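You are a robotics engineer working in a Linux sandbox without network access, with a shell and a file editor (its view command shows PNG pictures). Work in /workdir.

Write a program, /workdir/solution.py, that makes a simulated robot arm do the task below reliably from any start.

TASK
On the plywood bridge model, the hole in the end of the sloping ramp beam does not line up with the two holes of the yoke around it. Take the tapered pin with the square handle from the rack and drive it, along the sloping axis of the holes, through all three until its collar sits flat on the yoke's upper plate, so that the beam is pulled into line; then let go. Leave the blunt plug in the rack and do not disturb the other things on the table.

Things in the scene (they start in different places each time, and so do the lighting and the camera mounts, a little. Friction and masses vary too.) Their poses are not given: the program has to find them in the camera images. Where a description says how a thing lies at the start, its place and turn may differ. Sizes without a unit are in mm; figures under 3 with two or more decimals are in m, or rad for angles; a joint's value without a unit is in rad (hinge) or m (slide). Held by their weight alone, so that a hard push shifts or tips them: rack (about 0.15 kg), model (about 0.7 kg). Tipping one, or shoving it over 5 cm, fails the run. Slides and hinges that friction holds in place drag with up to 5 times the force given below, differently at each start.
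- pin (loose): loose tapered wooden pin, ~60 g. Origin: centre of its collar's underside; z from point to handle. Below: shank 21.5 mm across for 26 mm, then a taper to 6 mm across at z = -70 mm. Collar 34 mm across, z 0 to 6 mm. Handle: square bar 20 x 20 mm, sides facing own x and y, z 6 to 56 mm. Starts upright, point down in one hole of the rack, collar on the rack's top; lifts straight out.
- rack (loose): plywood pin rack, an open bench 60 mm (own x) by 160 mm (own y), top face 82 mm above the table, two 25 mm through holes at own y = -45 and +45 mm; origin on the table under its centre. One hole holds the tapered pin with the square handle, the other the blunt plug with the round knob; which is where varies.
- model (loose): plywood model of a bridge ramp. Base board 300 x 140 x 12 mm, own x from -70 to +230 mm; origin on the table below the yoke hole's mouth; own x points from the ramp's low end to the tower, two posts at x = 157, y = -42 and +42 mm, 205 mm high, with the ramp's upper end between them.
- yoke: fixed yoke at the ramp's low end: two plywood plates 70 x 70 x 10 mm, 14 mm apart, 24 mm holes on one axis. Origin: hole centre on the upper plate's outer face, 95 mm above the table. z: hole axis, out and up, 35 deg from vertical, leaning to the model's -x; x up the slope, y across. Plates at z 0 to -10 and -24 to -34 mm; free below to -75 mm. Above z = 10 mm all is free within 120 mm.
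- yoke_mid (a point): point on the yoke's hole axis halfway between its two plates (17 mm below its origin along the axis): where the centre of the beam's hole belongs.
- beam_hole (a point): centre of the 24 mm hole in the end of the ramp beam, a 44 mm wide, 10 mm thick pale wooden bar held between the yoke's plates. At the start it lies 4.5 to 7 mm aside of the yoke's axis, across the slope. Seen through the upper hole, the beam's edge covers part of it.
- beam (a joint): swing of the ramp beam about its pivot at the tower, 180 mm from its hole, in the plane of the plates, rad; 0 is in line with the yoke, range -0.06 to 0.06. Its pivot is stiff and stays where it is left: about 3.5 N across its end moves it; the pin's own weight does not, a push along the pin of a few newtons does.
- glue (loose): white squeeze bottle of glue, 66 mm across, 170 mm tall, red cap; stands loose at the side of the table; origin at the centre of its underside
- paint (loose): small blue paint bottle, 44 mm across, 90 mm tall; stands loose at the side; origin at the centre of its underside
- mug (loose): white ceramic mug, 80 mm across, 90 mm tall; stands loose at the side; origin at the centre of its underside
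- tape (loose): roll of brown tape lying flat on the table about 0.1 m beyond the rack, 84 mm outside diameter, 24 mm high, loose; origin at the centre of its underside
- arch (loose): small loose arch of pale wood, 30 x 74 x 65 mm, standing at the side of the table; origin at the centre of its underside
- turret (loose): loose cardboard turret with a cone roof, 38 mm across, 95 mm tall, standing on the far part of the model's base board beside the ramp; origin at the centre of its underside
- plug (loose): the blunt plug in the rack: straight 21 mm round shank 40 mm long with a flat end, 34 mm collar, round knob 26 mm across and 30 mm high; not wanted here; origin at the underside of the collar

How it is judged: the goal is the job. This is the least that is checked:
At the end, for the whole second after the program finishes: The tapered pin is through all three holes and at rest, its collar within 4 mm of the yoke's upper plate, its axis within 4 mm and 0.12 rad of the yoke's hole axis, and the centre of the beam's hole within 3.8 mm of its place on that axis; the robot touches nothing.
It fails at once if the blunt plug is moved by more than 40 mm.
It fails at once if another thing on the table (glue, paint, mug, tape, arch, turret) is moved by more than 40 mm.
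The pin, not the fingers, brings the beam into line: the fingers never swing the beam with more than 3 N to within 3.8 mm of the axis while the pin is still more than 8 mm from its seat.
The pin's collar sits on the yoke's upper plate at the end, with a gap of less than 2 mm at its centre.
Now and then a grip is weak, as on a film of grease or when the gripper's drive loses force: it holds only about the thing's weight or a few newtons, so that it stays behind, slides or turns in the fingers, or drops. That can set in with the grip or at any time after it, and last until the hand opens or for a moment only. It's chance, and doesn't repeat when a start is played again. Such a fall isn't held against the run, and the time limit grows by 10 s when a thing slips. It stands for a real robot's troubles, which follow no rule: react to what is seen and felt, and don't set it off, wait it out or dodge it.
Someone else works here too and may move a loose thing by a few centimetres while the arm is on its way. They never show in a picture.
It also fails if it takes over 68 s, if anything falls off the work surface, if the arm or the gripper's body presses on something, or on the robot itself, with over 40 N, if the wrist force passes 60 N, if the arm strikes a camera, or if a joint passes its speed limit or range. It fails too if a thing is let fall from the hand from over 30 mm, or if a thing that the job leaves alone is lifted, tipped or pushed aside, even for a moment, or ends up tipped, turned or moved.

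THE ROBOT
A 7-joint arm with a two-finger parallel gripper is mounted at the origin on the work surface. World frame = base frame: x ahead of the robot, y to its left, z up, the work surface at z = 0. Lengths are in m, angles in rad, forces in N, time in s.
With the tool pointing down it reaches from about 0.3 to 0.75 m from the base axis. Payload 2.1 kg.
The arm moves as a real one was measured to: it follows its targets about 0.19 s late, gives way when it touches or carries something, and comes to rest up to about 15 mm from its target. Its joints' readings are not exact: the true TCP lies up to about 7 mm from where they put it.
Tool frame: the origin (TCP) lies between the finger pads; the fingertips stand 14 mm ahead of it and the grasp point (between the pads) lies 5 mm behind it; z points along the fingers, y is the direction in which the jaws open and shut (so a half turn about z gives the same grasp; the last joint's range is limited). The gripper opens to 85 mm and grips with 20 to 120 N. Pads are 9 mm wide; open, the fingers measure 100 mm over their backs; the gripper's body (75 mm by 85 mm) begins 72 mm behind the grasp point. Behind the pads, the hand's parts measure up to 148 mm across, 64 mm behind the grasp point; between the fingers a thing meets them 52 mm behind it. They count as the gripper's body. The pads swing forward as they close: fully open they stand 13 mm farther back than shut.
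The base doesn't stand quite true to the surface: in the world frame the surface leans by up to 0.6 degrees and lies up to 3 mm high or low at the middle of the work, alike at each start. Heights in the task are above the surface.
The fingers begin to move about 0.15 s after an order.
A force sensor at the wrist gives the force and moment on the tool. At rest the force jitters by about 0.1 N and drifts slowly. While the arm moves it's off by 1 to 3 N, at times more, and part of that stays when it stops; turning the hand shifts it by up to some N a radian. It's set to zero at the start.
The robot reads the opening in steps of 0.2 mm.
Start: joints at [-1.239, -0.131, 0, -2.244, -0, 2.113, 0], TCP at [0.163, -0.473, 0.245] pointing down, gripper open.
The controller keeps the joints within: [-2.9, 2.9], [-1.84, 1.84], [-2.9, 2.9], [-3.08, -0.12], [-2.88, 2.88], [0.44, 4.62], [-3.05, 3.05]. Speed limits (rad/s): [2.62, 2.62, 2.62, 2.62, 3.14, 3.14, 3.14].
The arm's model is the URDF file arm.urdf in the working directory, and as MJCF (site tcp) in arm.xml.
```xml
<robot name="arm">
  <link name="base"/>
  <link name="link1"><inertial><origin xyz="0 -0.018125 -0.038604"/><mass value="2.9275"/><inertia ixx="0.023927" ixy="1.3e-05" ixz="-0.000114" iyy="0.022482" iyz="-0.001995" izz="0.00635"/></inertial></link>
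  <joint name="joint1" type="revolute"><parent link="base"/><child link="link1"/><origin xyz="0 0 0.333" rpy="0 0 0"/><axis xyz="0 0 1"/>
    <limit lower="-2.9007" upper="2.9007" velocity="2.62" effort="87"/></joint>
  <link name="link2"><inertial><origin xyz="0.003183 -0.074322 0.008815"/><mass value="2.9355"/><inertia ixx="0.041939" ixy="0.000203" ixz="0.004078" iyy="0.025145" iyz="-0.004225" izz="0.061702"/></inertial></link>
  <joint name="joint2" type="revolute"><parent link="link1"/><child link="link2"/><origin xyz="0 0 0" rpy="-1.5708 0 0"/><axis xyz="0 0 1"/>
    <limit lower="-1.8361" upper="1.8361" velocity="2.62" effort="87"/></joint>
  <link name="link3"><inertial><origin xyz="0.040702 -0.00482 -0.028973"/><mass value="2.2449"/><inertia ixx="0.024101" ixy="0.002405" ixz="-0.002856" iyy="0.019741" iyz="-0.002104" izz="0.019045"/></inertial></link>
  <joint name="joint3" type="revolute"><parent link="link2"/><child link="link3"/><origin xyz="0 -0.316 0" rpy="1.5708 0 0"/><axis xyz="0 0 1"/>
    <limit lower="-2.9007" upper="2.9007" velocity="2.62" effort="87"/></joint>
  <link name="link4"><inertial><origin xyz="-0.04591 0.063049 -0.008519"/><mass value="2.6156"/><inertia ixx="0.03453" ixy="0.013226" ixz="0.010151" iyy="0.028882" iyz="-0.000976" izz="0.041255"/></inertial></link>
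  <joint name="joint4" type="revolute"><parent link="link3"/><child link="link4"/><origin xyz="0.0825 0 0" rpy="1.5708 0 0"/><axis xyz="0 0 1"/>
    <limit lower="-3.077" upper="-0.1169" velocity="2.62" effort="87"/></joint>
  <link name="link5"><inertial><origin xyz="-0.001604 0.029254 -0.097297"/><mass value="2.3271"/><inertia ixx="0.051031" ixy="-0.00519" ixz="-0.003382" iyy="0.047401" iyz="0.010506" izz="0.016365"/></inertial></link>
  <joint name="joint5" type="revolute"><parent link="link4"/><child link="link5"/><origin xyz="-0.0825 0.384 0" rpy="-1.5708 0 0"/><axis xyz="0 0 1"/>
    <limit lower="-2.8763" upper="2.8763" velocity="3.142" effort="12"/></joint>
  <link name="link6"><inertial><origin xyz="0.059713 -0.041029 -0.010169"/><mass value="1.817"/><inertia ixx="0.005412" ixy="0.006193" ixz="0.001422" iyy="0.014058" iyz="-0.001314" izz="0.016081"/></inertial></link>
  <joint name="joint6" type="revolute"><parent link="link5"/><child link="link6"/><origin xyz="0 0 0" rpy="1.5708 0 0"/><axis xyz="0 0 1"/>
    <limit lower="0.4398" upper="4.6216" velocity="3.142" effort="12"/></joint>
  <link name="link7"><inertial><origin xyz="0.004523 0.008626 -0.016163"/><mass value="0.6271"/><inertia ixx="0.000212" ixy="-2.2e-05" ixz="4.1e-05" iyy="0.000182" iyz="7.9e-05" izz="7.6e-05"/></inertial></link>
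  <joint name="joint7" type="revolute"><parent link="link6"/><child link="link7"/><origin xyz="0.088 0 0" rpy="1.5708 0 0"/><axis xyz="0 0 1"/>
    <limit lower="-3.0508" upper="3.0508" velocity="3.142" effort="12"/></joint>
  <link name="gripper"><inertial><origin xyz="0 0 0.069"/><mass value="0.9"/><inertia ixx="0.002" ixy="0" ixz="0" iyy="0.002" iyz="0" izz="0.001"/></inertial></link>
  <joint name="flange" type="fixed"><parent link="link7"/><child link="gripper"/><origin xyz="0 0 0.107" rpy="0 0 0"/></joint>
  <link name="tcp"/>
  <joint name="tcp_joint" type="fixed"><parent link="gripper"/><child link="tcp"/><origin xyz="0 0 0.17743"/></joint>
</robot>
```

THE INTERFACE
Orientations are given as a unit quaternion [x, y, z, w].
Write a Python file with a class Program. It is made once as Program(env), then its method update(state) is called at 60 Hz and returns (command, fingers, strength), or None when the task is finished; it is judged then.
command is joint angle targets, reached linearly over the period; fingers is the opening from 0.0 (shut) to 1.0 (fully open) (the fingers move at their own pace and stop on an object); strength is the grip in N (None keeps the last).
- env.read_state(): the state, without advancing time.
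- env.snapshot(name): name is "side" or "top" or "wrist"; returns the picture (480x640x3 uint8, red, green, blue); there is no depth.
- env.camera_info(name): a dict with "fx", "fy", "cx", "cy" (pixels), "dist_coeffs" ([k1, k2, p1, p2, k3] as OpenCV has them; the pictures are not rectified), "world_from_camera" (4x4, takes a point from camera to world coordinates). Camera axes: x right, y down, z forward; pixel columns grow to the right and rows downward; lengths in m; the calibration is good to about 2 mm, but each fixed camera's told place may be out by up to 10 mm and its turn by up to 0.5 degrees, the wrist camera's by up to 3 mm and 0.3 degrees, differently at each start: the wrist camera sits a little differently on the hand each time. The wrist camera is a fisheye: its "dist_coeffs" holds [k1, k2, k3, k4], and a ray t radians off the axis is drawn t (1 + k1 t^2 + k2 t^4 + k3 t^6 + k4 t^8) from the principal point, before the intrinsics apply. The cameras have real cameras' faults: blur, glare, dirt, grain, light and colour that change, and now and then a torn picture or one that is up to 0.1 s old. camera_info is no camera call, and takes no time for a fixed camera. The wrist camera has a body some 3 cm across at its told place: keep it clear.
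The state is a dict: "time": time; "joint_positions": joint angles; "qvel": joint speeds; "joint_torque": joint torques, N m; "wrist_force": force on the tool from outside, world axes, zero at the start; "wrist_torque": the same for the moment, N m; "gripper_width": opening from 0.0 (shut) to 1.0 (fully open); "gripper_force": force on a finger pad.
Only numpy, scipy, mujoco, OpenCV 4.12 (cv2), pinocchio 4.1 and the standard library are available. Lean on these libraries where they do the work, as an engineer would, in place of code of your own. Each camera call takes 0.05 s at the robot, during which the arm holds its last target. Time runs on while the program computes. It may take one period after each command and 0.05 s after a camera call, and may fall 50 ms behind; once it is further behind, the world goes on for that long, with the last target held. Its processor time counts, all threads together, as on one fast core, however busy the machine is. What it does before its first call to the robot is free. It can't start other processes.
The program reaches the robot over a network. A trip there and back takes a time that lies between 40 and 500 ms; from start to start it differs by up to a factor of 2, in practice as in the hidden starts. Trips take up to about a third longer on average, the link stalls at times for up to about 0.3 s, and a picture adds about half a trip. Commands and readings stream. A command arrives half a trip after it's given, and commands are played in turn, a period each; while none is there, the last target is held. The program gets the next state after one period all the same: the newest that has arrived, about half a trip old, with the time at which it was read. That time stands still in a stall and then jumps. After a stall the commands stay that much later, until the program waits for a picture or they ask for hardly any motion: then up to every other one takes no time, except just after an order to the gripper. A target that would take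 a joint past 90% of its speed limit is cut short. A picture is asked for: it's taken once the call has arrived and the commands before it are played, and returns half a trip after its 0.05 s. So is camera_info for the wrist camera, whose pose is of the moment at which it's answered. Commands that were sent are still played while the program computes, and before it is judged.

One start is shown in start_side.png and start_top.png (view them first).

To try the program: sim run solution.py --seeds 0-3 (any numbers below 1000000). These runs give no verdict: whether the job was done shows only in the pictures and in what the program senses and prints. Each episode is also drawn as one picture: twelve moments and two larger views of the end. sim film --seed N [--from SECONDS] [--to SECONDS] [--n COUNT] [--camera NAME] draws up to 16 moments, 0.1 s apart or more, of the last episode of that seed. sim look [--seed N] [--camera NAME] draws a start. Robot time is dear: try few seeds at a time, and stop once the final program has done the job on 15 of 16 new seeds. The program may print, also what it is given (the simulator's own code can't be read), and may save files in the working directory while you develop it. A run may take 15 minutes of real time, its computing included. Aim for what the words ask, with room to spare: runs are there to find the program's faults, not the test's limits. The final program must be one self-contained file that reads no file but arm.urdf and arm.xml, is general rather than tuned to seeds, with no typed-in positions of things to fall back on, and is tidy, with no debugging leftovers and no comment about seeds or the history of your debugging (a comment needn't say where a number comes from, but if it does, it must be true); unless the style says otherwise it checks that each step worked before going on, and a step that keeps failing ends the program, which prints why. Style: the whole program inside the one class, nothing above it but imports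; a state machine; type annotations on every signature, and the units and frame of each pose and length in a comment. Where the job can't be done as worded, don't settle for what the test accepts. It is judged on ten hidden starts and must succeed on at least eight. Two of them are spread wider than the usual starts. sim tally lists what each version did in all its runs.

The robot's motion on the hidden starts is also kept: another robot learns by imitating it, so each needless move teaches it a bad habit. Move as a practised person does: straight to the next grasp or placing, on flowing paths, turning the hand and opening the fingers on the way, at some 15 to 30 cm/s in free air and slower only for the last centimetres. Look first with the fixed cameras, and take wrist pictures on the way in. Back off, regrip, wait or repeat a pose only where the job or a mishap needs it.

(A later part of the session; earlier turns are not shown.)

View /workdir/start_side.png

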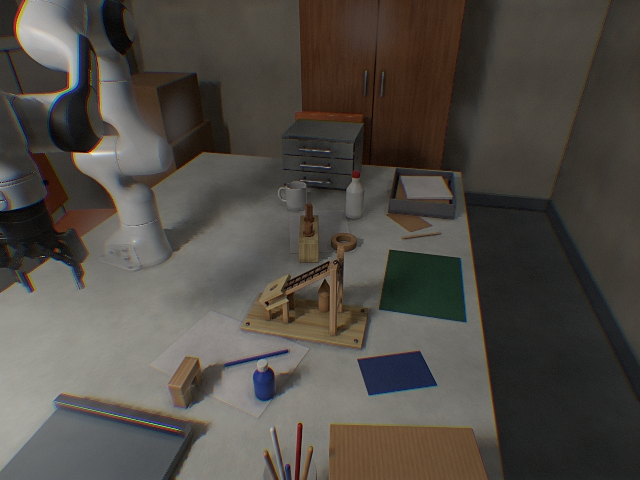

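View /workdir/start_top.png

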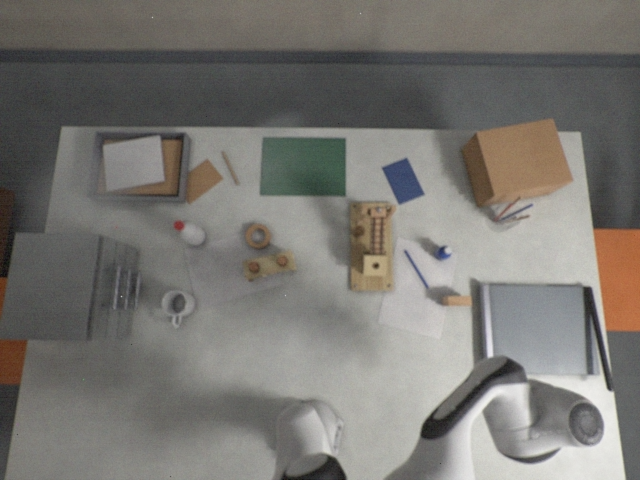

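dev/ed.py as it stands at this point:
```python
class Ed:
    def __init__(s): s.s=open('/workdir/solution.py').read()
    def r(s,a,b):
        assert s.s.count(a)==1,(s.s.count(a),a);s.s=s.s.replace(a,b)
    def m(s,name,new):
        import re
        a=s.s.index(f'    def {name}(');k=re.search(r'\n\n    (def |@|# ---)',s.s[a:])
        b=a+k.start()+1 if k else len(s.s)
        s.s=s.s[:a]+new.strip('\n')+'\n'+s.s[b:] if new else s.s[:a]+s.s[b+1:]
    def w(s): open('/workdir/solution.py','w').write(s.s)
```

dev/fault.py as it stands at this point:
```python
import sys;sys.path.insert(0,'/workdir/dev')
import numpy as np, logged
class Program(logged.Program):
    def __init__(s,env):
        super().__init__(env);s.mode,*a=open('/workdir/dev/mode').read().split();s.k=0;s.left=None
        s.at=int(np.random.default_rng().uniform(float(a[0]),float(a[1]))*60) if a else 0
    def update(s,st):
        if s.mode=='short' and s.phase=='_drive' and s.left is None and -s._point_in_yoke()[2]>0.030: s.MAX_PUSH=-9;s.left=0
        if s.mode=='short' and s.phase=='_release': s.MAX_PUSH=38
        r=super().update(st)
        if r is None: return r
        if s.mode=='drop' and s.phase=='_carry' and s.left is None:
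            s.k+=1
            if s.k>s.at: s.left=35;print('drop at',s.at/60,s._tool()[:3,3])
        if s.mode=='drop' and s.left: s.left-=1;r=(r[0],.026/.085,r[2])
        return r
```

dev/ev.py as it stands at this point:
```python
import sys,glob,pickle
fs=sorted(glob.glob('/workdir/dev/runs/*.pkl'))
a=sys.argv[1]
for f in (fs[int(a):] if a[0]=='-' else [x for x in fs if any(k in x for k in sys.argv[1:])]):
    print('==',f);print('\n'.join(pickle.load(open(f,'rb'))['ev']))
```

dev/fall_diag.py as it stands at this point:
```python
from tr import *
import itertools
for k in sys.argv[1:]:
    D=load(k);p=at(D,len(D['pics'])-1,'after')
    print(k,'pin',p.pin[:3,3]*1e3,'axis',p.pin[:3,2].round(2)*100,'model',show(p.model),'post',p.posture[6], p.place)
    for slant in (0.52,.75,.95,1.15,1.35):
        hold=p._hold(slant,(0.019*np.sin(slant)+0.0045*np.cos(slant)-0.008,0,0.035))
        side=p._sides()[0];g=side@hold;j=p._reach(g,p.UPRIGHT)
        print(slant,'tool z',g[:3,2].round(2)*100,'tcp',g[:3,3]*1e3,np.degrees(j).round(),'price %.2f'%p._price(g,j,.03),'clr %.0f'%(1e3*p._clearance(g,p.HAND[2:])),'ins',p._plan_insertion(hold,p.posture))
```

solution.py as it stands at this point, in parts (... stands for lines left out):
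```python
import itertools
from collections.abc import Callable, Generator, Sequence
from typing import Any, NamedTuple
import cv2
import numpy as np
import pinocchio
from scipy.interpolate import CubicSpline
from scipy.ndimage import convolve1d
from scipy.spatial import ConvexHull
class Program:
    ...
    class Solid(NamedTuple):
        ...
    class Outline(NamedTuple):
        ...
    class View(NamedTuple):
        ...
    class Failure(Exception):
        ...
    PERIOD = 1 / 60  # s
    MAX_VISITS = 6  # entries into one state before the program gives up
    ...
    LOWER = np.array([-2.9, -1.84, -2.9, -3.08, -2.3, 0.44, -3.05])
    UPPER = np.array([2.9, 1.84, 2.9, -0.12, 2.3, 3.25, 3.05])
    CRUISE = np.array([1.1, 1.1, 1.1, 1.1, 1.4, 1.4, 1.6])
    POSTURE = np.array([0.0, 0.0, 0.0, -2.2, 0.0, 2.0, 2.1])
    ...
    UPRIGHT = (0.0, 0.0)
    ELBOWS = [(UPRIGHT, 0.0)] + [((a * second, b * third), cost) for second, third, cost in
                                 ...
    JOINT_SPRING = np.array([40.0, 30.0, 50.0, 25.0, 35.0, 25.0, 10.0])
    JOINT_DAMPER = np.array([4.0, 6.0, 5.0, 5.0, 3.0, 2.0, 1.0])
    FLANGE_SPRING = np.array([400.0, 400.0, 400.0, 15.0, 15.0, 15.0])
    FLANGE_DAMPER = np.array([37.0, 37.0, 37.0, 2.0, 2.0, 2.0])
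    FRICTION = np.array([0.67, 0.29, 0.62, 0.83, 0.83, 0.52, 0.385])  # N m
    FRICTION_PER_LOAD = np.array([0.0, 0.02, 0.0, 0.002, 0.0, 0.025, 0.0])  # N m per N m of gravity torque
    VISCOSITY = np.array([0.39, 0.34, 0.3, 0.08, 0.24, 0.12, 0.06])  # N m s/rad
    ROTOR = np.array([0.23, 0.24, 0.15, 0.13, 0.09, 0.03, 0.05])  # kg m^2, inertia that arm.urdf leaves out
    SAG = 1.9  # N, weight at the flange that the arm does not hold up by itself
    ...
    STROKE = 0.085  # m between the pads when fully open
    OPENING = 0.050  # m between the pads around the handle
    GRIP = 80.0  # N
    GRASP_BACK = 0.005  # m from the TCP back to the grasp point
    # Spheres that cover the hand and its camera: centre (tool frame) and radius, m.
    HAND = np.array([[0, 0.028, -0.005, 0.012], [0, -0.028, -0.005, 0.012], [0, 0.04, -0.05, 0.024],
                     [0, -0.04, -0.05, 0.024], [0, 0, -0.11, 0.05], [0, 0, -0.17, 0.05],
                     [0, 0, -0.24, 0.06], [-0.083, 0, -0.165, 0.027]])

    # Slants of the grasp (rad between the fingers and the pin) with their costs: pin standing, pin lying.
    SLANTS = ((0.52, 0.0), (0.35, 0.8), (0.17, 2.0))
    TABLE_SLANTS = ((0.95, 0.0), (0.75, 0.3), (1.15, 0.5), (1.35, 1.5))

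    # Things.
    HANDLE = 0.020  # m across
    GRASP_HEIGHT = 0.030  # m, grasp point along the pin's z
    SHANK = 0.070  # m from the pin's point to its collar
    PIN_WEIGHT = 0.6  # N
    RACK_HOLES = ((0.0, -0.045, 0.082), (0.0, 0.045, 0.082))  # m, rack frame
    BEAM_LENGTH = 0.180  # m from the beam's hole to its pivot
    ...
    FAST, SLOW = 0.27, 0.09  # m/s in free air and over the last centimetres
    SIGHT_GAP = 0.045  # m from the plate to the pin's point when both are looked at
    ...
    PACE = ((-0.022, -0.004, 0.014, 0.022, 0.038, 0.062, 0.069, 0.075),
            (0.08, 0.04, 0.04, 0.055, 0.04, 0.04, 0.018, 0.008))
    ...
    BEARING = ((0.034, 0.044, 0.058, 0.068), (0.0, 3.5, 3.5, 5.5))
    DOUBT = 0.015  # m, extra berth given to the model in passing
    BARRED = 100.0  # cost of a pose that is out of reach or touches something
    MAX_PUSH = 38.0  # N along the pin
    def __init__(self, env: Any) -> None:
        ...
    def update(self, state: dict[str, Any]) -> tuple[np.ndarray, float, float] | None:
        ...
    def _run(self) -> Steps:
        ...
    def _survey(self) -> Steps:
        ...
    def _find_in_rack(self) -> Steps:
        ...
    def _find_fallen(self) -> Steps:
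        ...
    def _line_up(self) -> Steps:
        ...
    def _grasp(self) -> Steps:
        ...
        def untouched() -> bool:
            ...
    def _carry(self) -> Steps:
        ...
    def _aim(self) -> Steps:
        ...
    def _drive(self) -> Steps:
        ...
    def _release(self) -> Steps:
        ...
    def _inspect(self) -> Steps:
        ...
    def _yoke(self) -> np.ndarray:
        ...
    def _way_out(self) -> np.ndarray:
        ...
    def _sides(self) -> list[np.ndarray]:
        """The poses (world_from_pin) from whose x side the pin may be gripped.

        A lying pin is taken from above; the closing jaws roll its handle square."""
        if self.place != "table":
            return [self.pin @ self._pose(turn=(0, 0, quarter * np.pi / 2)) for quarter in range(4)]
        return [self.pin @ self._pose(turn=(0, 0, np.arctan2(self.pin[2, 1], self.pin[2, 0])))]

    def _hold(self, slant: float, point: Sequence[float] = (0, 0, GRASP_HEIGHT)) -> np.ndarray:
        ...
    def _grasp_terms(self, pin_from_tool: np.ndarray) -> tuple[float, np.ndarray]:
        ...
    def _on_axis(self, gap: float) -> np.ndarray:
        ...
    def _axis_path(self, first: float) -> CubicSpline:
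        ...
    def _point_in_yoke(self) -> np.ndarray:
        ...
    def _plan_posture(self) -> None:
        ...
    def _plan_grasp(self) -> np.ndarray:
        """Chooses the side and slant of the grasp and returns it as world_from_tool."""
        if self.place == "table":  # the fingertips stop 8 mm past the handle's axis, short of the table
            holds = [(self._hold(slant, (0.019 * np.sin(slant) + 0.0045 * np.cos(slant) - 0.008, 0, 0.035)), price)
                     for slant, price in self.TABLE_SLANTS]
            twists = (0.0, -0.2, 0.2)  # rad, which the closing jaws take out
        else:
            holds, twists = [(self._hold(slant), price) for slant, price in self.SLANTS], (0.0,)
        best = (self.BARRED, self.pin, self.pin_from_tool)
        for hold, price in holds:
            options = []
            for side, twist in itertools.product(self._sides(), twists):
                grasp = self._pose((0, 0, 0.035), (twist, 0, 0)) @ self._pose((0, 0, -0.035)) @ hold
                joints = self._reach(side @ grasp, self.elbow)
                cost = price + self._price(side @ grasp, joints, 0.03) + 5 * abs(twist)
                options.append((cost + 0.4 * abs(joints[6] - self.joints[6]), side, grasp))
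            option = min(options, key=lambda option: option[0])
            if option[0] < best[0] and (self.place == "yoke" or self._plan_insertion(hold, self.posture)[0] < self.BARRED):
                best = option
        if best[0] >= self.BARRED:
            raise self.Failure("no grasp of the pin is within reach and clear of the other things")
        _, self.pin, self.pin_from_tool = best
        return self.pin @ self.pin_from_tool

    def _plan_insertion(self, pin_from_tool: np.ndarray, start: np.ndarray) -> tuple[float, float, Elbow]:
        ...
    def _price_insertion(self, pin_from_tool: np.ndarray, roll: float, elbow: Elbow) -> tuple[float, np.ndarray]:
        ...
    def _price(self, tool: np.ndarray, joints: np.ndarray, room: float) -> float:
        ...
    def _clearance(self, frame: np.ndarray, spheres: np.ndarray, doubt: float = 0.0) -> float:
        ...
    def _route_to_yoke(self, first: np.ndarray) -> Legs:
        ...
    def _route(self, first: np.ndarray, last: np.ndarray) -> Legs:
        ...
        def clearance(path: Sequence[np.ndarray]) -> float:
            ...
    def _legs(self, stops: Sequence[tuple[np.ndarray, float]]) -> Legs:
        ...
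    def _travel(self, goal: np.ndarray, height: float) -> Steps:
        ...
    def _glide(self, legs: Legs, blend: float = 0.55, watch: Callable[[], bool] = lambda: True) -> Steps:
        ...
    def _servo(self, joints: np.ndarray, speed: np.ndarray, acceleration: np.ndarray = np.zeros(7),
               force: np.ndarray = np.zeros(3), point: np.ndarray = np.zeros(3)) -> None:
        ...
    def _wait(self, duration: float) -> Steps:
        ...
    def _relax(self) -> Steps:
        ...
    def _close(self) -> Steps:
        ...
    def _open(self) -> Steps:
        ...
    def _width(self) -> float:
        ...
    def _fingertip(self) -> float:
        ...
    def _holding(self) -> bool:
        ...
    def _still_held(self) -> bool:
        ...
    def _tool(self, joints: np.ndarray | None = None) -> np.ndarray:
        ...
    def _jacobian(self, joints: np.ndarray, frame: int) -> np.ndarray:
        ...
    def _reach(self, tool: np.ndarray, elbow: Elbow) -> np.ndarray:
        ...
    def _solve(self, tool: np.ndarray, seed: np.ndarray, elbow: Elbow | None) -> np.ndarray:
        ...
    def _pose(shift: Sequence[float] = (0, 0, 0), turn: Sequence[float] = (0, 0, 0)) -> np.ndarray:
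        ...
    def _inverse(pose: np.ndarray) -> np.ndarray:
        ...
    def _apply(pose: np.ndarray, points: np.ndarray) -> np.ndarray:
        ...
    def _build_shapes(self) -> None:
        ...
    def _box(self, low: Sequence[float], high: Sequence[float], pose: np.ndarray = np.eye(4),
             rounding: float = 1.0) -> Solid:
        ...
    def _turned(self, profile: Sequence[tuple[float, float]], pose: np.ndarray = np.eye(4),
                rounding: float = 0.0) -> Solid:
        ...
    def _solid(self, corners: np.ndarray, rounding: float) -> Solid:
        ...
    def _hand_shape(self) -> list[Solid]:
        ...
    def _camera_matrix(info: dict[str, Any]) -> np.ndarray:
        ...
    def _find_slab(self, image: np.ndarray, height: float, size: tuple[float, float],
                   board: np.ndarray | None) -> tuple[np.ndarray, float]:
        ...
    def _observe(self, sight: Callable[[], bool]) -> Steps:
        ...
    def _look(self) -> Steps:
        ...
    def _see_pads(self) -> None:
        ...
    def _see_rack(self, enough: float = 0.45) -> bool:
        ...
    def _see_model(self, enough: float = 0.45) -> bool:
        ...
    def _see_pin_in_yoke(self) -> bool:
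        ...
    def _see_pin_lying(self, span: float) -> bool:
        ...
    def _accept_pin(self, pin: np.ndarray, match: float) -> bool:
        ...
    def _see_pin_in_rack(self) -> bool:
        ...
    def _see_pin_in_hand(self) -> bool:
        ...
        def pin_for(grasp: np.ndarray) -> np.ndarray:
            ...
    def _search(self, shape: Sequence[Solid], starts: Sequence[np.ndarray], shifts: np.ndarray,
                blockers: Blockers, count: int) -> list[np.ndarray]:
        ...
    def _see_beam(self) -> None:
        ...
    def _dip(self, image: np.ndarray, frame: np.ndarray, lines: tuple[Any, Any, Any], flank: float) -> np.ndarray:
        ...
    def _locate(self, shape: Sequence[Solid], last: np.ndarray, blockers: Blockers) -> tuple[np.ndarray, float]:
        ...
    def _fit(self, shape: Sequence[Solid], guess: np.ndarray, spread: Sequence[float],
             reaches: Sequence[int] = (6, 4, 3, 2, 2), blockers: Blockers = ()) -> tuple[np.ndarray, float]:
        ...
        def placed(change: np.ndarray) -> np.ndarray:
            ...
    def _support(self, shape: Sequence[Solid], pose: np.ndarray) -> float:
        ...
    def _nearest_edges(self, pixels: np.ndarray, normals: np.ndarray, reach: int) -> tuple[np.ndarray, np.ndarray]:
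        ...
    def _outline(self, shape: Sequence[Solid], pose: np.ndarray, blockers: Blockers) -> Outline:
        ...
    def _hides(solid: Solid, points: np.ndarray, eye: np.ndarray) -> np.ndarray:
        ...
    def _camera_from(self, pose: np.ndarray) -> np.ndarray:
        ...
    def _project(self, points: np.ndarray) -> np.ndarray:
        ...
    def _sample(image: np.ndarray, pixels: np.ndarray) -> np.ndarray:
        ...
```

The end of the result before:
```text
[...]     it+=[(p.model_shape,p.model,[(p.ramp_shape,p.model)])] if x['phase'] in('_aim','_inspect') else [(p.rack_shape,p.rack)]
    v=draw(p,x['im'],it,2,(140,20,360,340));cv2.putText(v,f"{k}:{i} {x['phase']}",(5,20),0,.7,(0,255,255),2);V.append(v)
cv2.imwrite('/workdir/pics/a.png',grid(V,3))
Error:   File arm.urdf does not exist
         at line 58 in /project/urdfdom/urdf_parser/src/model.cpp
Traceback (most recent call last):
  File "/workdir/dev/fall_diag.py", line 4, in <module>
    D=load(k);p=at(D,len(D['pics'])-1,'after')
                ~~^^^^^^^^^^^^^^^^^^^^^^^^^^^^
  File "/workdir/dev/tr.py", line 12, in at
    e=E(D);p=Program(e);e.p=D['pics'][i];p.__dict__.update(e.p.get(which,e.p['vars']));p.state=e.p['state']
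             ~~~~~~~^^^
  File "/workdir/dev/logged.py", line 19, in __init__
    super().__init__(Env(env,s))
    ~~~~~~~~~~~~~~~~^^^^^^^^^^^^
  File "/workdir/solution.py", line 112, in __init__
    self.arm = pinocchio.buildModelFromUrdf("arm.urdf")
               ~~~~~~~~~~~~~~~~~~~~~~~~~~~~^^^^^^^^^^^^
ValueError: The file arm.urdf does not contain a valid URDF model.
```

```bash
cd /workdir && python dev/fall_diag.py 021279.63 021280.17 021285.26
```

```text
021279.63 pin [454.  -80.   16.3] axis [-82. -56. -11.] model [ 506.3 -231.2    7.1][-1.6 -0.7 -4.8] post 2.1 table
0.52 tool z [67. 45. 59.] tcp [428.1 -97.6  20.6] [ -53.   79.    0. -111.   86.   54.  168.] price 100.00 clr -182 ins (np.float64(0.25193447956768017), np.float64(-3.141592653589793), (0.0, 0.0))
0.75 tool z [54. 36. 76.] tcp [427.2 -98.3  24.3] [-48.  89.   0. -99.  88.  40. 167.] price 100.00 clr -218 ins (np.float64(0.535022579457903), np.float64(-3.141592653589793), (0.0, 0.0))
0.95 tool z [40. 27. 87.] tcp [426.3 -98.8  26.7] [-42.  98.   0. -88.  94.  28. 169.] price 100.00 clr -243 ins (np.float64(0.8984127533360896), np.float64(2.6179938779914944), (0.38, -0.65))
1.15 tool z [25. 17. 95.] tcp [425.5 -99.4  28.2] [-35. 105.   0. -76. 106.  17. 174.] price 100.00 clr -261 ins (np.float64(0.8961890467404492), np.float64(2.6179938779914944), (0.38, -0.65))
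1.35 tool z [ 9.  6. 99.] tcp [ 424.6 -100.    28.8] [ -25.  112.    0.  -66.  131.    7. -169.] price 100.00 clr -270 ins (np.float64(1.870634577816499), np.float64(2.6179938779914944), (0.38, -0.65))
021280.17 pin [391.1 153.7  11.2] axis [-32.  95.  -5.] model [493.3  97.6   5. ][-1.  -0.7 -4. ] post -2.1 table
0.52 tool z [ 27. -80.  54.] tcp [381.2 183.1  17.5] [ 59.  86.   0. -77. -61.  47. 162.] price 100.00 clr -172 ins (np.float64(0.2561204033418286), np.float64(2.8797932657906435), (0.0, 0.0))
0.75 tool z [ 22. -66.  72.] tcp [381.  183.9  21.3] [ 57.  96.   0. -67. -69.  36. 157.] price 100.00 clr -211 ins (np.float64(0.6240699019625213), np.float64(-2.8797932657906435), (0.0, 0.0))
0.95 tool z [ 17. -51.  84.] tcp [380.7 184.7  23.7] [ 54. 104.   0. -61. -79.  27. 152.] price 100.00 clr -238 ins (np.float64(0.9940282160614977), np.float64(2.6179938779914944), (-0.38, -0.65))
1.15 tool z [ 12. -34.  93.] tcp [380.4 185.6  25.3] [ 50. 111.   0. -56. -94.  18. 143.] price 100.00 clr -258 ins (np.float64(0.9662757897430618), np.float64(-2.0943951023931953), (0.38, 0.65))
1.35 tool z [  5. -16.  99.] tcp [380.1 186.6  25.9] [  43.  115.   -0.  -56. -115.   10.  130.] price 100.00 clr -271 ins (np.float64(1.5911790861892614), np.float64(-2.6179938779914944), (0.38, 0.65))
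021285.26 pin [487.2 -44.3  18.3] axis [-20. -94.  26.] model [ 437.3 -135.6    5.7][ -0.9  -0.7 -13.9] post 2.1 table
0.52 tool z [20. 95. 26.] tcp [481.4 -71.3  33.8] [ -42.   68.    0.  -93.   66.   66. -162.] price 100.00 clr -116 ins (np.float64(0.8122356819546885), np.float64(3.141592653589793), (-0.38, 0.65))
0.75 tool z [19. 86. 47.] tcp [481.5 -71.   37.7] [ -42.   78.   -0.  -84.   71.   54. -161.] price 100.00 clr -140 ins (np.float64(1.213284994532479), np.float64(-2.6179938779914944), (-0.55, 0.85))
0.95 tool z [16. 75. 64.] tcp [481.5 -71.1  40.3] [ -40.   87.    0.  -75.   77.   44. -158.] price 100.00 clr -172 ins (np.float64(1.3443522479395558), np.float64(-2.6179938779914944), (-0.55, 0.85))
1.15 tool z [13. 62. 78.] tcp [481.4 -71.5  42.1] [ -37.   96.   -0.  -67.   86.   35. -153.] price 100.00 clr -204 ins (np.float64(1.6416243272735909), np.float64(2.0943951023931953), (0.55, -0.85))
1.35 tool z [10. 45. 89.] tcp [481.2 -72.2  42.9] [ -33.  105.    0.  -60.  100.   26. -146.] price 100.00 clr -230 ins (np.float64(1.299168041772547), np.float64(1.0471975511965976), (0.0, 0.0))
```

```bash
cd /workdir && cp solution.py dev/v4.py && python - <<'E'
import sys;sys.path.insert(0,'dev')
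from ed import *
e=Ed()
e.r("np.arctan2(self.pin[2, 1], self.pin[2, 0])))]","np.arctan2(-self.pin[2, 1], -self.pin[2, 0])))]")
e.r("from whose x side the pin","from whose -x side the pin")
e.r("(0.019 * np.sin(slant) + 0.0045 * np.cos(slant) - 0.008, 0, 0.035)","(0.008 - 0.019 * np.sin(slant) - 0.0045 * np.cos(slant), 0, 0.035)")
e.w()
E
sed -i 's/(0.019\*np.sin(slant)+0.0045\*np.cos(slant)-0.008,/(-0.019*np.sin(slant)-0.0045*np.cos(slant)+0.008,/' dev/fall_diag.py
python dev/fall_diag.py 021279.63 021280.17 021285.26
```

```text
021279.63 pin [454.  -80.   16.3] axis [-82. -56. -11.] model [ 506.3 -231.2    7.1][-1.6 -0.7 -4.8] post 2.1 table
0.52 tool z [ 76.  52. -39.] tcp [428.6 -97.3  15.7] [ -43.   25.   -0. -150.  101.  114.    5.] price 1.53 clr 5 ins (np.float64(0.2552561248968841), np.float64(-3.141592653589793), (0.0, 0.0))
0.75 tool z [ 67.  45. -59.] tcp [427.8 -97.8  17.6] [ -34.   16.   -0. -153.  103.  130.   14.] price 1.38 clr 7 ins (np.float64(0.586347059474331), np.float64(-3.141592653589793), (0.0, 0.0))
0.95 tool z [ 55.  38. -74.] tcp [427.1 -98.3  18.6] [ -25.   11.   -0. -152.  101.  144.   25.] price 0.87 clr 15 ins (np.float64(0.8477706329175436), np.float64(2.6179938779914944), (0.38, -0.65))
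1.15 tool z [ 42.  29. -86.] tcp [426.3 -98.8  19.1] [ -17.    9.    0. -152.   92.  156.   41.] price 0.48 clr 22 ins (np.float64(0.8175111188965174), np.float64(2.6179938779914944), (0.38, -0.65))
1.35 tool z [ 27.  18. -94.] tcp [425.5 -99.4  19.1] [ -12.    9.   -0. -152.   68.  165.   69.] price 0.39 clr 24 ins (np.float64(1.3878835036772552), np.float64(-2.6179938779914944), (0.38, -0.65))
021280.17 pin [391.1 153.7  11.2] axis [-32.  95.  -5.] model [493.3  97.6   5. ][-1.  -0.7 -4. ] post -2.1 table
0.52 tool z [ 28. -85. -45.] tcp [381.3 182.9  12.5] [  53.   36.    0. -122.  -49.  103.  -19.] price 1.13 clr 11 ins (np.float64(0.2614832649255488), np.float64(2.8797932657906435), (0.0, 0.0))
0.75 tool z [ 24. -72. -64.] tcp [381.1 183.6  14.4] [  48.   26.    0. -130.  -48.  116.  -23.] price 0.44 clr 23 ins (np.float64(0.7111184304710023), np.float64(-2.8797932657906435), (0.0, 0.0))
0.95 tool z [ 20. -59. -78.] tcp [380.8 184.4  15.6] [  43.   19.   -0. -137.  -46.  128.  -28.] price 0.15 clr 28 ins (np.float64(1.0011468521175328), np.float64(3.141592653589793), (-0.38, -0.65))
1.15 tool z [ 14. -43. -89.] tcp [380.5 185.2  16.1] [  37.   14.   -0. -142.  -41.  139.  -36.] price 0.45 clr 23 ins (np.float64(0.8495465861820648), np.float64(-2.6179938779914944), (0.38, 0.65))
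1.35 tool z [  9. -25. -96.] tcp [380.2 186.1  16.1] [  31.   10.    0. -147.  -32.  150.  -49.] price 0.24 clr 26 ins (np.float64(1.2423490815776552), np.float64(-2.6179938779914944), (0.38, 0.65))
021285.26 pin [487.2 -44.3  18.3] axis [-20. -94.  26.] model [ 437.3 -135.6    5.7][ -0.9  -0.7 -13.9] post 2.1 table
0.52 tool z [ 15.  69. -70.] tcp [481.1 -72.6  29. ] [ -27.   25.   -0. -128.   55.  123.   32.] price 100.00 clr -47 ins (np.float64(0.8411751661728295), np.float64(3.141592653589793), (-0.38, 0.65))
0.75 tool z [ 11.  52. -85.] tcp [481.1 -72.7  31.1] [ -21.   18.    0. -133.   48.  135.   41.] price 100.00 clr -46 ins (np.float64(1.2238613637267108), np.float64(-2.6179938779914944), (-0.55, 0.85))
0.95 tool z [  7.  34. -94.] tcp [481.  -73.1  32.4] [ -15.   15.   -0. -137.   38.  145.   54.] price 100.00 clr -39 ins (np.float64(1.3775133670779356), np.float64(3.141592653589793), (-0.55, 0.85))
1.15 tool z [  3.  16. -99.] tcp [480.9 -73.8  33.3] [ -11.   13.   -0. -140.   20.  152.   74.] price 100.00 clr -34 ins (np.float64(1.4540710606476028), np.float64(0.7853981633974483), (0.0, 0.0))
1.35 tool z [  -1.   -4. -100.] tcp [480.7 -74.7  33.5] [  -8.   13.    0. -140.   -5.  153.   98.] price 100.00 clr -13 ins (np.float64(0.9862025603962115), np.float64(1.0471975511965976), (0.0, 0.0))
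```

```bash
cd /workdir && python - <<'E'
import sys;sys.path.insert(0,'dev')
from ed import *
e=Ed()
e.r("((0.95, 0.0), (0.75, 0.3), (1.15, 0.5), (1.35, 1.5))","((0.75, 0.0), (0.95, 0.3), (1.15, 0.8), (1.35, 1.5), (1.55, 2.5))")
e.w()
E
sed -i 's/1.15,1.35)/1.15,1.35,1.55)/' dev/fall_diag.py; python dev/fall_diag.py 021285.26 | tail -2
echo "drop 1.0 1.8" > dev/mode; sim run dev/fault.py --seeds 16-17; python dev/ev.py -1; python dev/ev.py -2
```

```text
1.35 tool z [  -1.   -4. -100.] tcp [480.7 -74.7  33.5] [  -8.   13.    0. -140.   -5.  153.   98.] price 100.00 clr -13 ins (np.float64(0.9862025603962115), np.float64(1.0471975511965976), (0.0, 0.0))
1.55 tool z [ -5. -23. -97.] tcp [480.5 -75.8  33.2] [  -5.   14.    0. -137.  -26.  147.  120.] price 100.00 clr -8 ins (np.float64(1.0089852757408742), np.float64(1.3089969389957472), (0.0, 0.0))
seed 16: ran (20.87 s, 4.63 s of it while the program computed)
  peaks (forces smoothed over 0.04 s; joint_speed as a share of its limit): {'wrist_N': 12.29, 'joint_speed': 0.51}
  printed:
    drop at 1.35 [0.6 0.  0.3]
    9.4 s: the pin slipped out of the fingers
    15.2 s: the pin is not under the hand
    Giving up: no grasp of the pin is within reach and clear of the other things
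    log 021684.26 delay 0.26
seed 17: ran (24.97 s, 2.99 s of it while the program computed)
  peaks (forces smoothed over 0.04 s; joint_speed as a share of its limit): {'wrist_N': 8.11, 'joint_speed': 0.51}
  printed:
    drop at 1.6833333333333333 [ 0.5 -0.1  0.2]
    8.3 s: the pin slipped out of the fingers
    The pin is seated.
    log 021688.35 delay 0.21
seed 16 drawn, picture: /workdir/pics/film_45_16.png
seed 17 drawn, picture: /workdir/pics/film_45_17.png
2 run
== /workdir/dev/runs/021688.35.pkl
0.00 _survey
    -> ('find_in_rack', '') err [0. 0. 0.] w 85.1
0.00 _find_in_rack
    _see_pads None [] [ 0.  -0.5 -0. ]
    _see_rack True [0.76, 0.32] [ 433.2 -179.7    3.1][-0.5 -0.1 10.4]
    _see_model True [0.78, 0.28] [486.9  92.6  -4.2][-1.1 -0.3 -4.2]
    _see_pin_in_rack True [0.75] [ 441.  -223.    85.7][-0.6  0.4 77.6]
    -> ('line_up', '') err [ 0.6 -2.  -0.3] w 50.1
2.99 _line_up
    _see_pads None [] [ 0.  -0.7 -0. ]
    _see_rack True [0.78, 0.79] [ 430.  -179.9    2.6][-1.2 -0.2 10.4]
    _see_pin_in_rack True [0.82] [ 437.8 -222.6   85.6][-1.1  0.5 75.3]
    -> ('grasp', '') err [-0.2  0.6  2.1] w 50.1
4.39 _grasp
    -> ('carry', '') err [ 0.2 -0.8  1.5] w 17.2
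6.09 _carry
    -> ('find_fallen', 'the pin slipped out of the fingers') err [ 15.  -31.2   3.6] w 26.0
8.34 _find_fallen
    _see_model True [0.79, 0.79] [492.8  96.8   4.7][-1.  -0.7 -3.9]
    _see_rack True [0.74, 0.41] [ 439.8 -175.7    8.9][-1.6 -0.3 10.7]
    _see_pin_lying True [0.53, 0.32, 0.32, 0.4, 0.35] [389.8 113.1  12.2][-78.  -80.  -88.6]
    -> ('line_up', '') err [0.1 1.1 0.1] w 50.1
9.76 _line_up
    _see_pin_lying True [0.47, 0.46, 0.51, 0.41, 0.44] [390.1 118.3  16.1][-75.5 -77.3 -90.5]
    -> ('grasp', '') err [-0.3  0.1  0.5] w 50.1
13.23 _grasp
    -> ('carry', '') err [1.1 0.6 1.4] w 18.3
14.98 _carry
    -> ('aim', '') err [ 1.1  1.5 -1.5] w 18.3
17.98 _aim
    _see_pin_in_hand True [0.62, 0.58, 0.53, 0.61, 0.59] 43.3 [-9.9 -0.  36.4]
    _see_model True [0.71, 0.71] [494.  101.7   3.8][-0.9 -0.2 -4. ]
    _see_beam None [] -7.0 point [-0.1 -7.1 44.8]
    -> ('drive', '') err [ 1.5  0.1 -0.5] w 18.3
18.30 _drive
    -> ('release', '') err [-9.6 -1.8  4.9] w 18.3
21.77 _release
    -> ('inspect', '') err [ 6.1 -0.3 -5.6] w 50.1
23.10 _inspect
    _see_model True [0.77, 0.77] [494.1 101.5   4.7][-1.  -1.  -4.2]
    _see_pin_in_yoke True [0.65, 0.41, 0.49, 0.39, 0.4] [ 0.2 -0.6  1.1][  -0.4   -2.6 -170.4]
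    -> ('done', '') err [ 3.3 -0.2 -1.8] w 50.1
== /workdir/dev/runs/021684.26.pkl
0.00 _survey
    -> ('find_in_rack', '') err [0. 0. 0.] w 85.1
0.00 _find_in_rack
    _see_pads None [] [ 0.  -0.5 -0. ]
    _see_rack True [0.77, 0.23] [622.9  95.8   5.4][-1.2 -0.2 -3.1]
    _see_model True [0.81, 0.59] [ 511.4 -224.1    7.8][-0.4 -0.6 -5. ]
    _see_pin_in_rack True [0.88] [620.2  53.   88.3][-1.4  0.2 65.9]
    -> ('line_up', '') err [ 0.3 -0.6 -0.6] w 50.1
4.47 _line_up
    _see_pads None [] [ 0.  -0.4 -0. ]
    _see_rack True [0.78, 0.78] [621.6  97.1   5.2][-1.2 -0.4 -2.8]
    _see_pin_in_rack True [0.85] [619.1  54.2  88. ][-1.3  0.1 63.5]
    -> ('grasp', '') err [-1.5  0.3  1.1] w 50.1
5.84 _grasp
    -> ('carry', '') err [-0.2 -0.2  1. ] w 17.9
7.47 _carry
    -> ('find_fallen', 'the pin slipped out of the fingers') err [26.4 23.7  9.7] w 26.0
9.40 _find_fallen
    _see_model True [0.78, 0.79] [ 505.8 -230.2    7. ][-1.3 -0.6 -4.8]
    _see_rack True [0.72, 0.72] [618.2  90.6   1.9][-1.3 -0.5 -3.1]
    _see_pin_lying True [0.0, 0.45, 0.38, 0.47, 0.5] [ 607.  -343.8   29.4][107.2 -27.9 110. ]
    -> ('line_up', '') err [-0.6 -0.7 -0.4] w 50.1
10.62 _line_up
    _see_pin_lying False [0.04, 0.2, 0.15, 0.14, 0.13] [ 607.  -343.8   29.4][ 24.   85.6 -24.8]
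    _see_pin_lying False [0.05, 0.15, 0.15, 0.14, 0.14] [ 607.  -343.8   29.4][ 24.   85.6 -24.8]
    -> ('find_fallen', 'the pin is not under the hand') err [-1.1  0.4  0.8] w 50.1
15.21 _find_fallen
    _see_model True [0.68, 0.68] [ 500.9 -232.9    1.3][-1.6 -0.3 -4.8]
    _see_rack False [] [618.2  90.6   1.9][-1.3 -0.5 -3.1]
    _see_pin_lying True [0.4, 0.64, 0.56, 0.43, 0.38] [ 576.2 -224.6   23.4][ 11.9 -91.8   3.6]
    -> ('line_up', '') err [ 2.2 -1.9 -1. ] w 50.1
17.68 _line_up
== /workdir/dev/runs/021688.35.pkl
0.00 _survey
    -> ('find_in_rack', '') err [0. 0. 0.] w 85.1
0.00 _find_in_rack
    _see_pads None [] [ 0.  -0.5 -0. ]
    _see_rack True [0.76, 0.32] [ 433.2 -179.7    3.1][-0.5 -0.1 10.4]
    _see_model True [0.78, 0.28] [486.9  92.6  -4.2][-1.1 -0.3 -4.2]
    _see_pin_in_rack True [0.75] [ 441.  -223.    85.7][-0.6  0.4 77.6]
    -> ('line_up', '') err [ 0.6 -2.  -0.3] w 50.1
2.99 _line_up
    _see_pads None [] [ 0.  -0.7 -0. ]
    _see_rack True [0.78, 0.79] [ 430.  -179.9    2.6][-1.2 -0.2 10.4]
    _see_pin_in_rack True [0.82] [ 437.8 -222.6   85.6][-1.1  0.5 75.3]
    -> ('grasp', '') err [-0.2  0.6  2.1] w 50.1
4.39 _grasp
    -> ('carry', '') err [ 0.2 -0.8  1.5] w 17.2
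6.09 _carry
    -> ('find_fallen', 'the pin slipped out of the fingers') err [ 15.  -31.2   3.6] w 26.0
8.34 _find_fallen
    _see_model True [0.79, 0.79] [492.8  96.8   4.7][-1.  -0.7 -3.9]
    _see_rack True [0.74, 0.41] [ 439.8 -175.7    8.9][-1.6 -0.3 10.7]
    _see_pin_lying True [0.53, 0.32, 0.32, 0.4, 0.35] [389.8 113.1  12.2][-78.  -80.  -88.6]
    -> ('line_up', '') err [0.1 1.1 0.1] w 50.1
9.76 _line_up
    _see_pin_lying True [0.47, 0.46, 0.51, 0.41, 0.44] [390.1 118.3  16.1][-75.5 -77.3 -90.5]
    -> ('grasp', '') err [-0.3  0.1  0.5] w 50.1
13.23 _grasp
    -> ('carry', '') err [1.1 0.6 1.4] w 18.3
14.98 _carry
    -> ('aim', '') err [ 1.1  1.5 -1.5] w 18.3
17.98 _aim
    _see_pin_in_hand True [0.62, 0.58, 0.53, 0.61, 0.59] 43.3 [-9.9 -0.  36.4]
    _see_model True [0.71, 0.71] [494.  101.7   3.8][-0.9 -0.2 -4. ]
    _see_beam None [] -7.0 point [-0.1 -7.1 44.8]
    -> ('drive', '') err [ 1.5  0.1 -0.5] w 18.3
18.30 _drive
    -> ('release', '') err [-9.6 -1.8  4.9] w 18.3
21.77 _release
    -> ('inspect', '') err [ 6.1 -0.3 -5.6] w 50.1
23.10 _inspect
    _see_model True [0.77, 0.77] [494.1 101.5   4.7][-1.  -1.  -4.2]
    _see_pin_in_yoke True [0.65, 0.41, 0.49, 0.39, 0.4] [ 0.2 -0.6  1.1][  -0.4   -2.6 -170.4]
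    -> ('done', '') err [ 3.3 -0.2 -1.8] w 50.1
```

View /workdir/pics/film_45_17.png

```bash
cd /workdir && cat dev/show2.py; python dev/show2.py 021684.26
```

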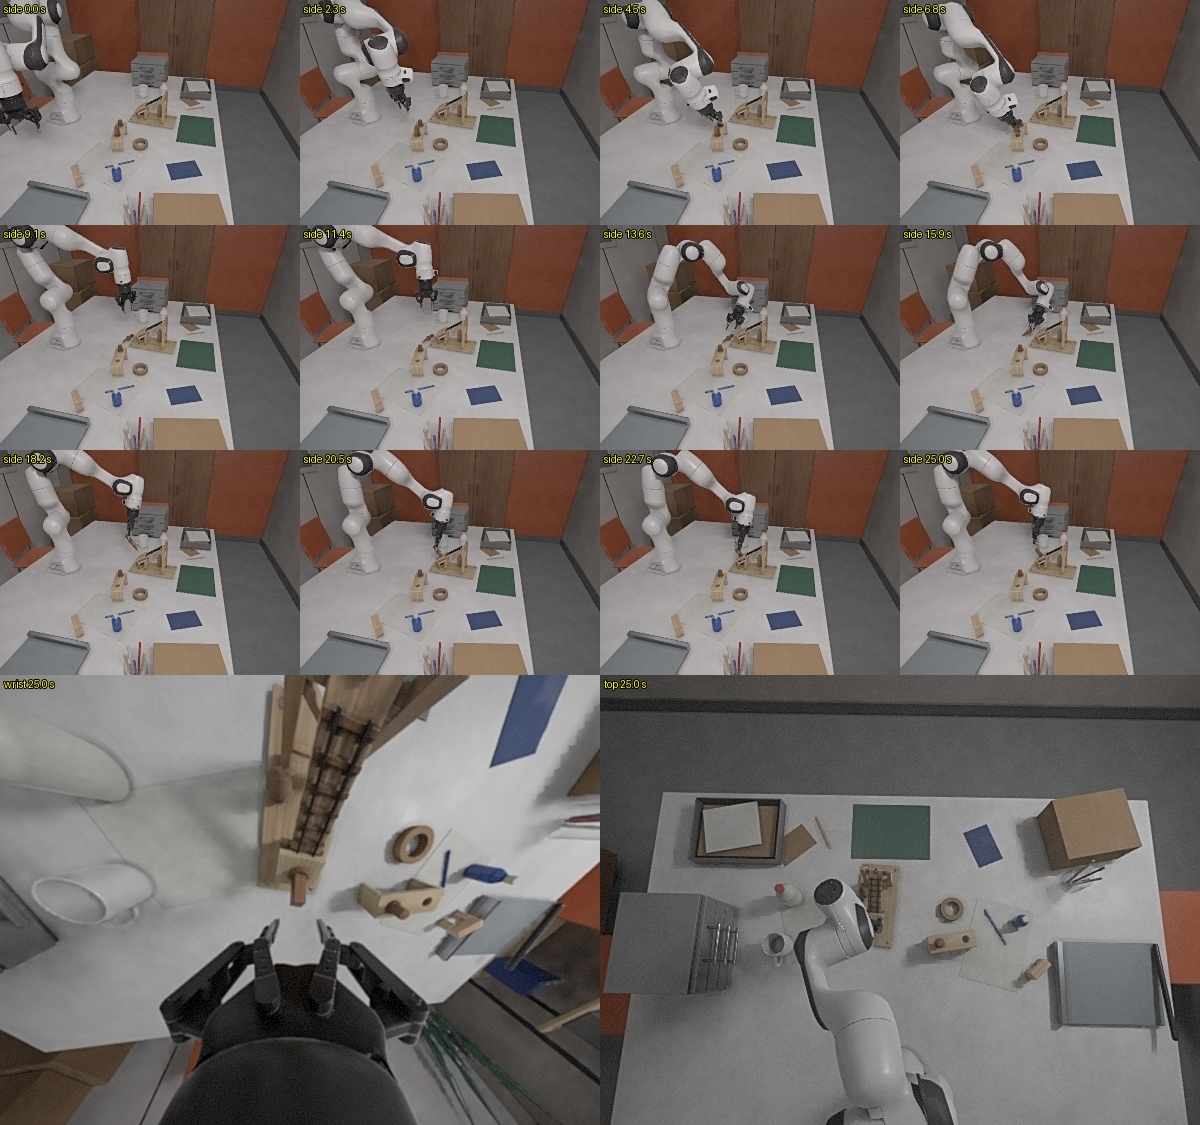

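```text
import sys;sys.path.insert(0,'/workdir/dev')
from tr import *
V=[]
for k in sys.argv[1:]:
  D=load(k)
  for i,x in enumerate(D['pics']):
    if x['cam']!='wrist' or x['vars']['place']!='table' or x['phase']=='_inspect': continue
    p=at(D,i,'after');v=draw(p,x['im'],[(p.pin_shape,p.pin)],1);cv2.putText(v,f"{k}:{i} {x['phase']}",(5,20),0,.7,(0,255,255),2);V.append(v)
cv2.imwrite('/workdir/pics/a.png',grid(V,3))
```

View /workdir/pics/a.png

View /workdir/pics/film_45_16.png

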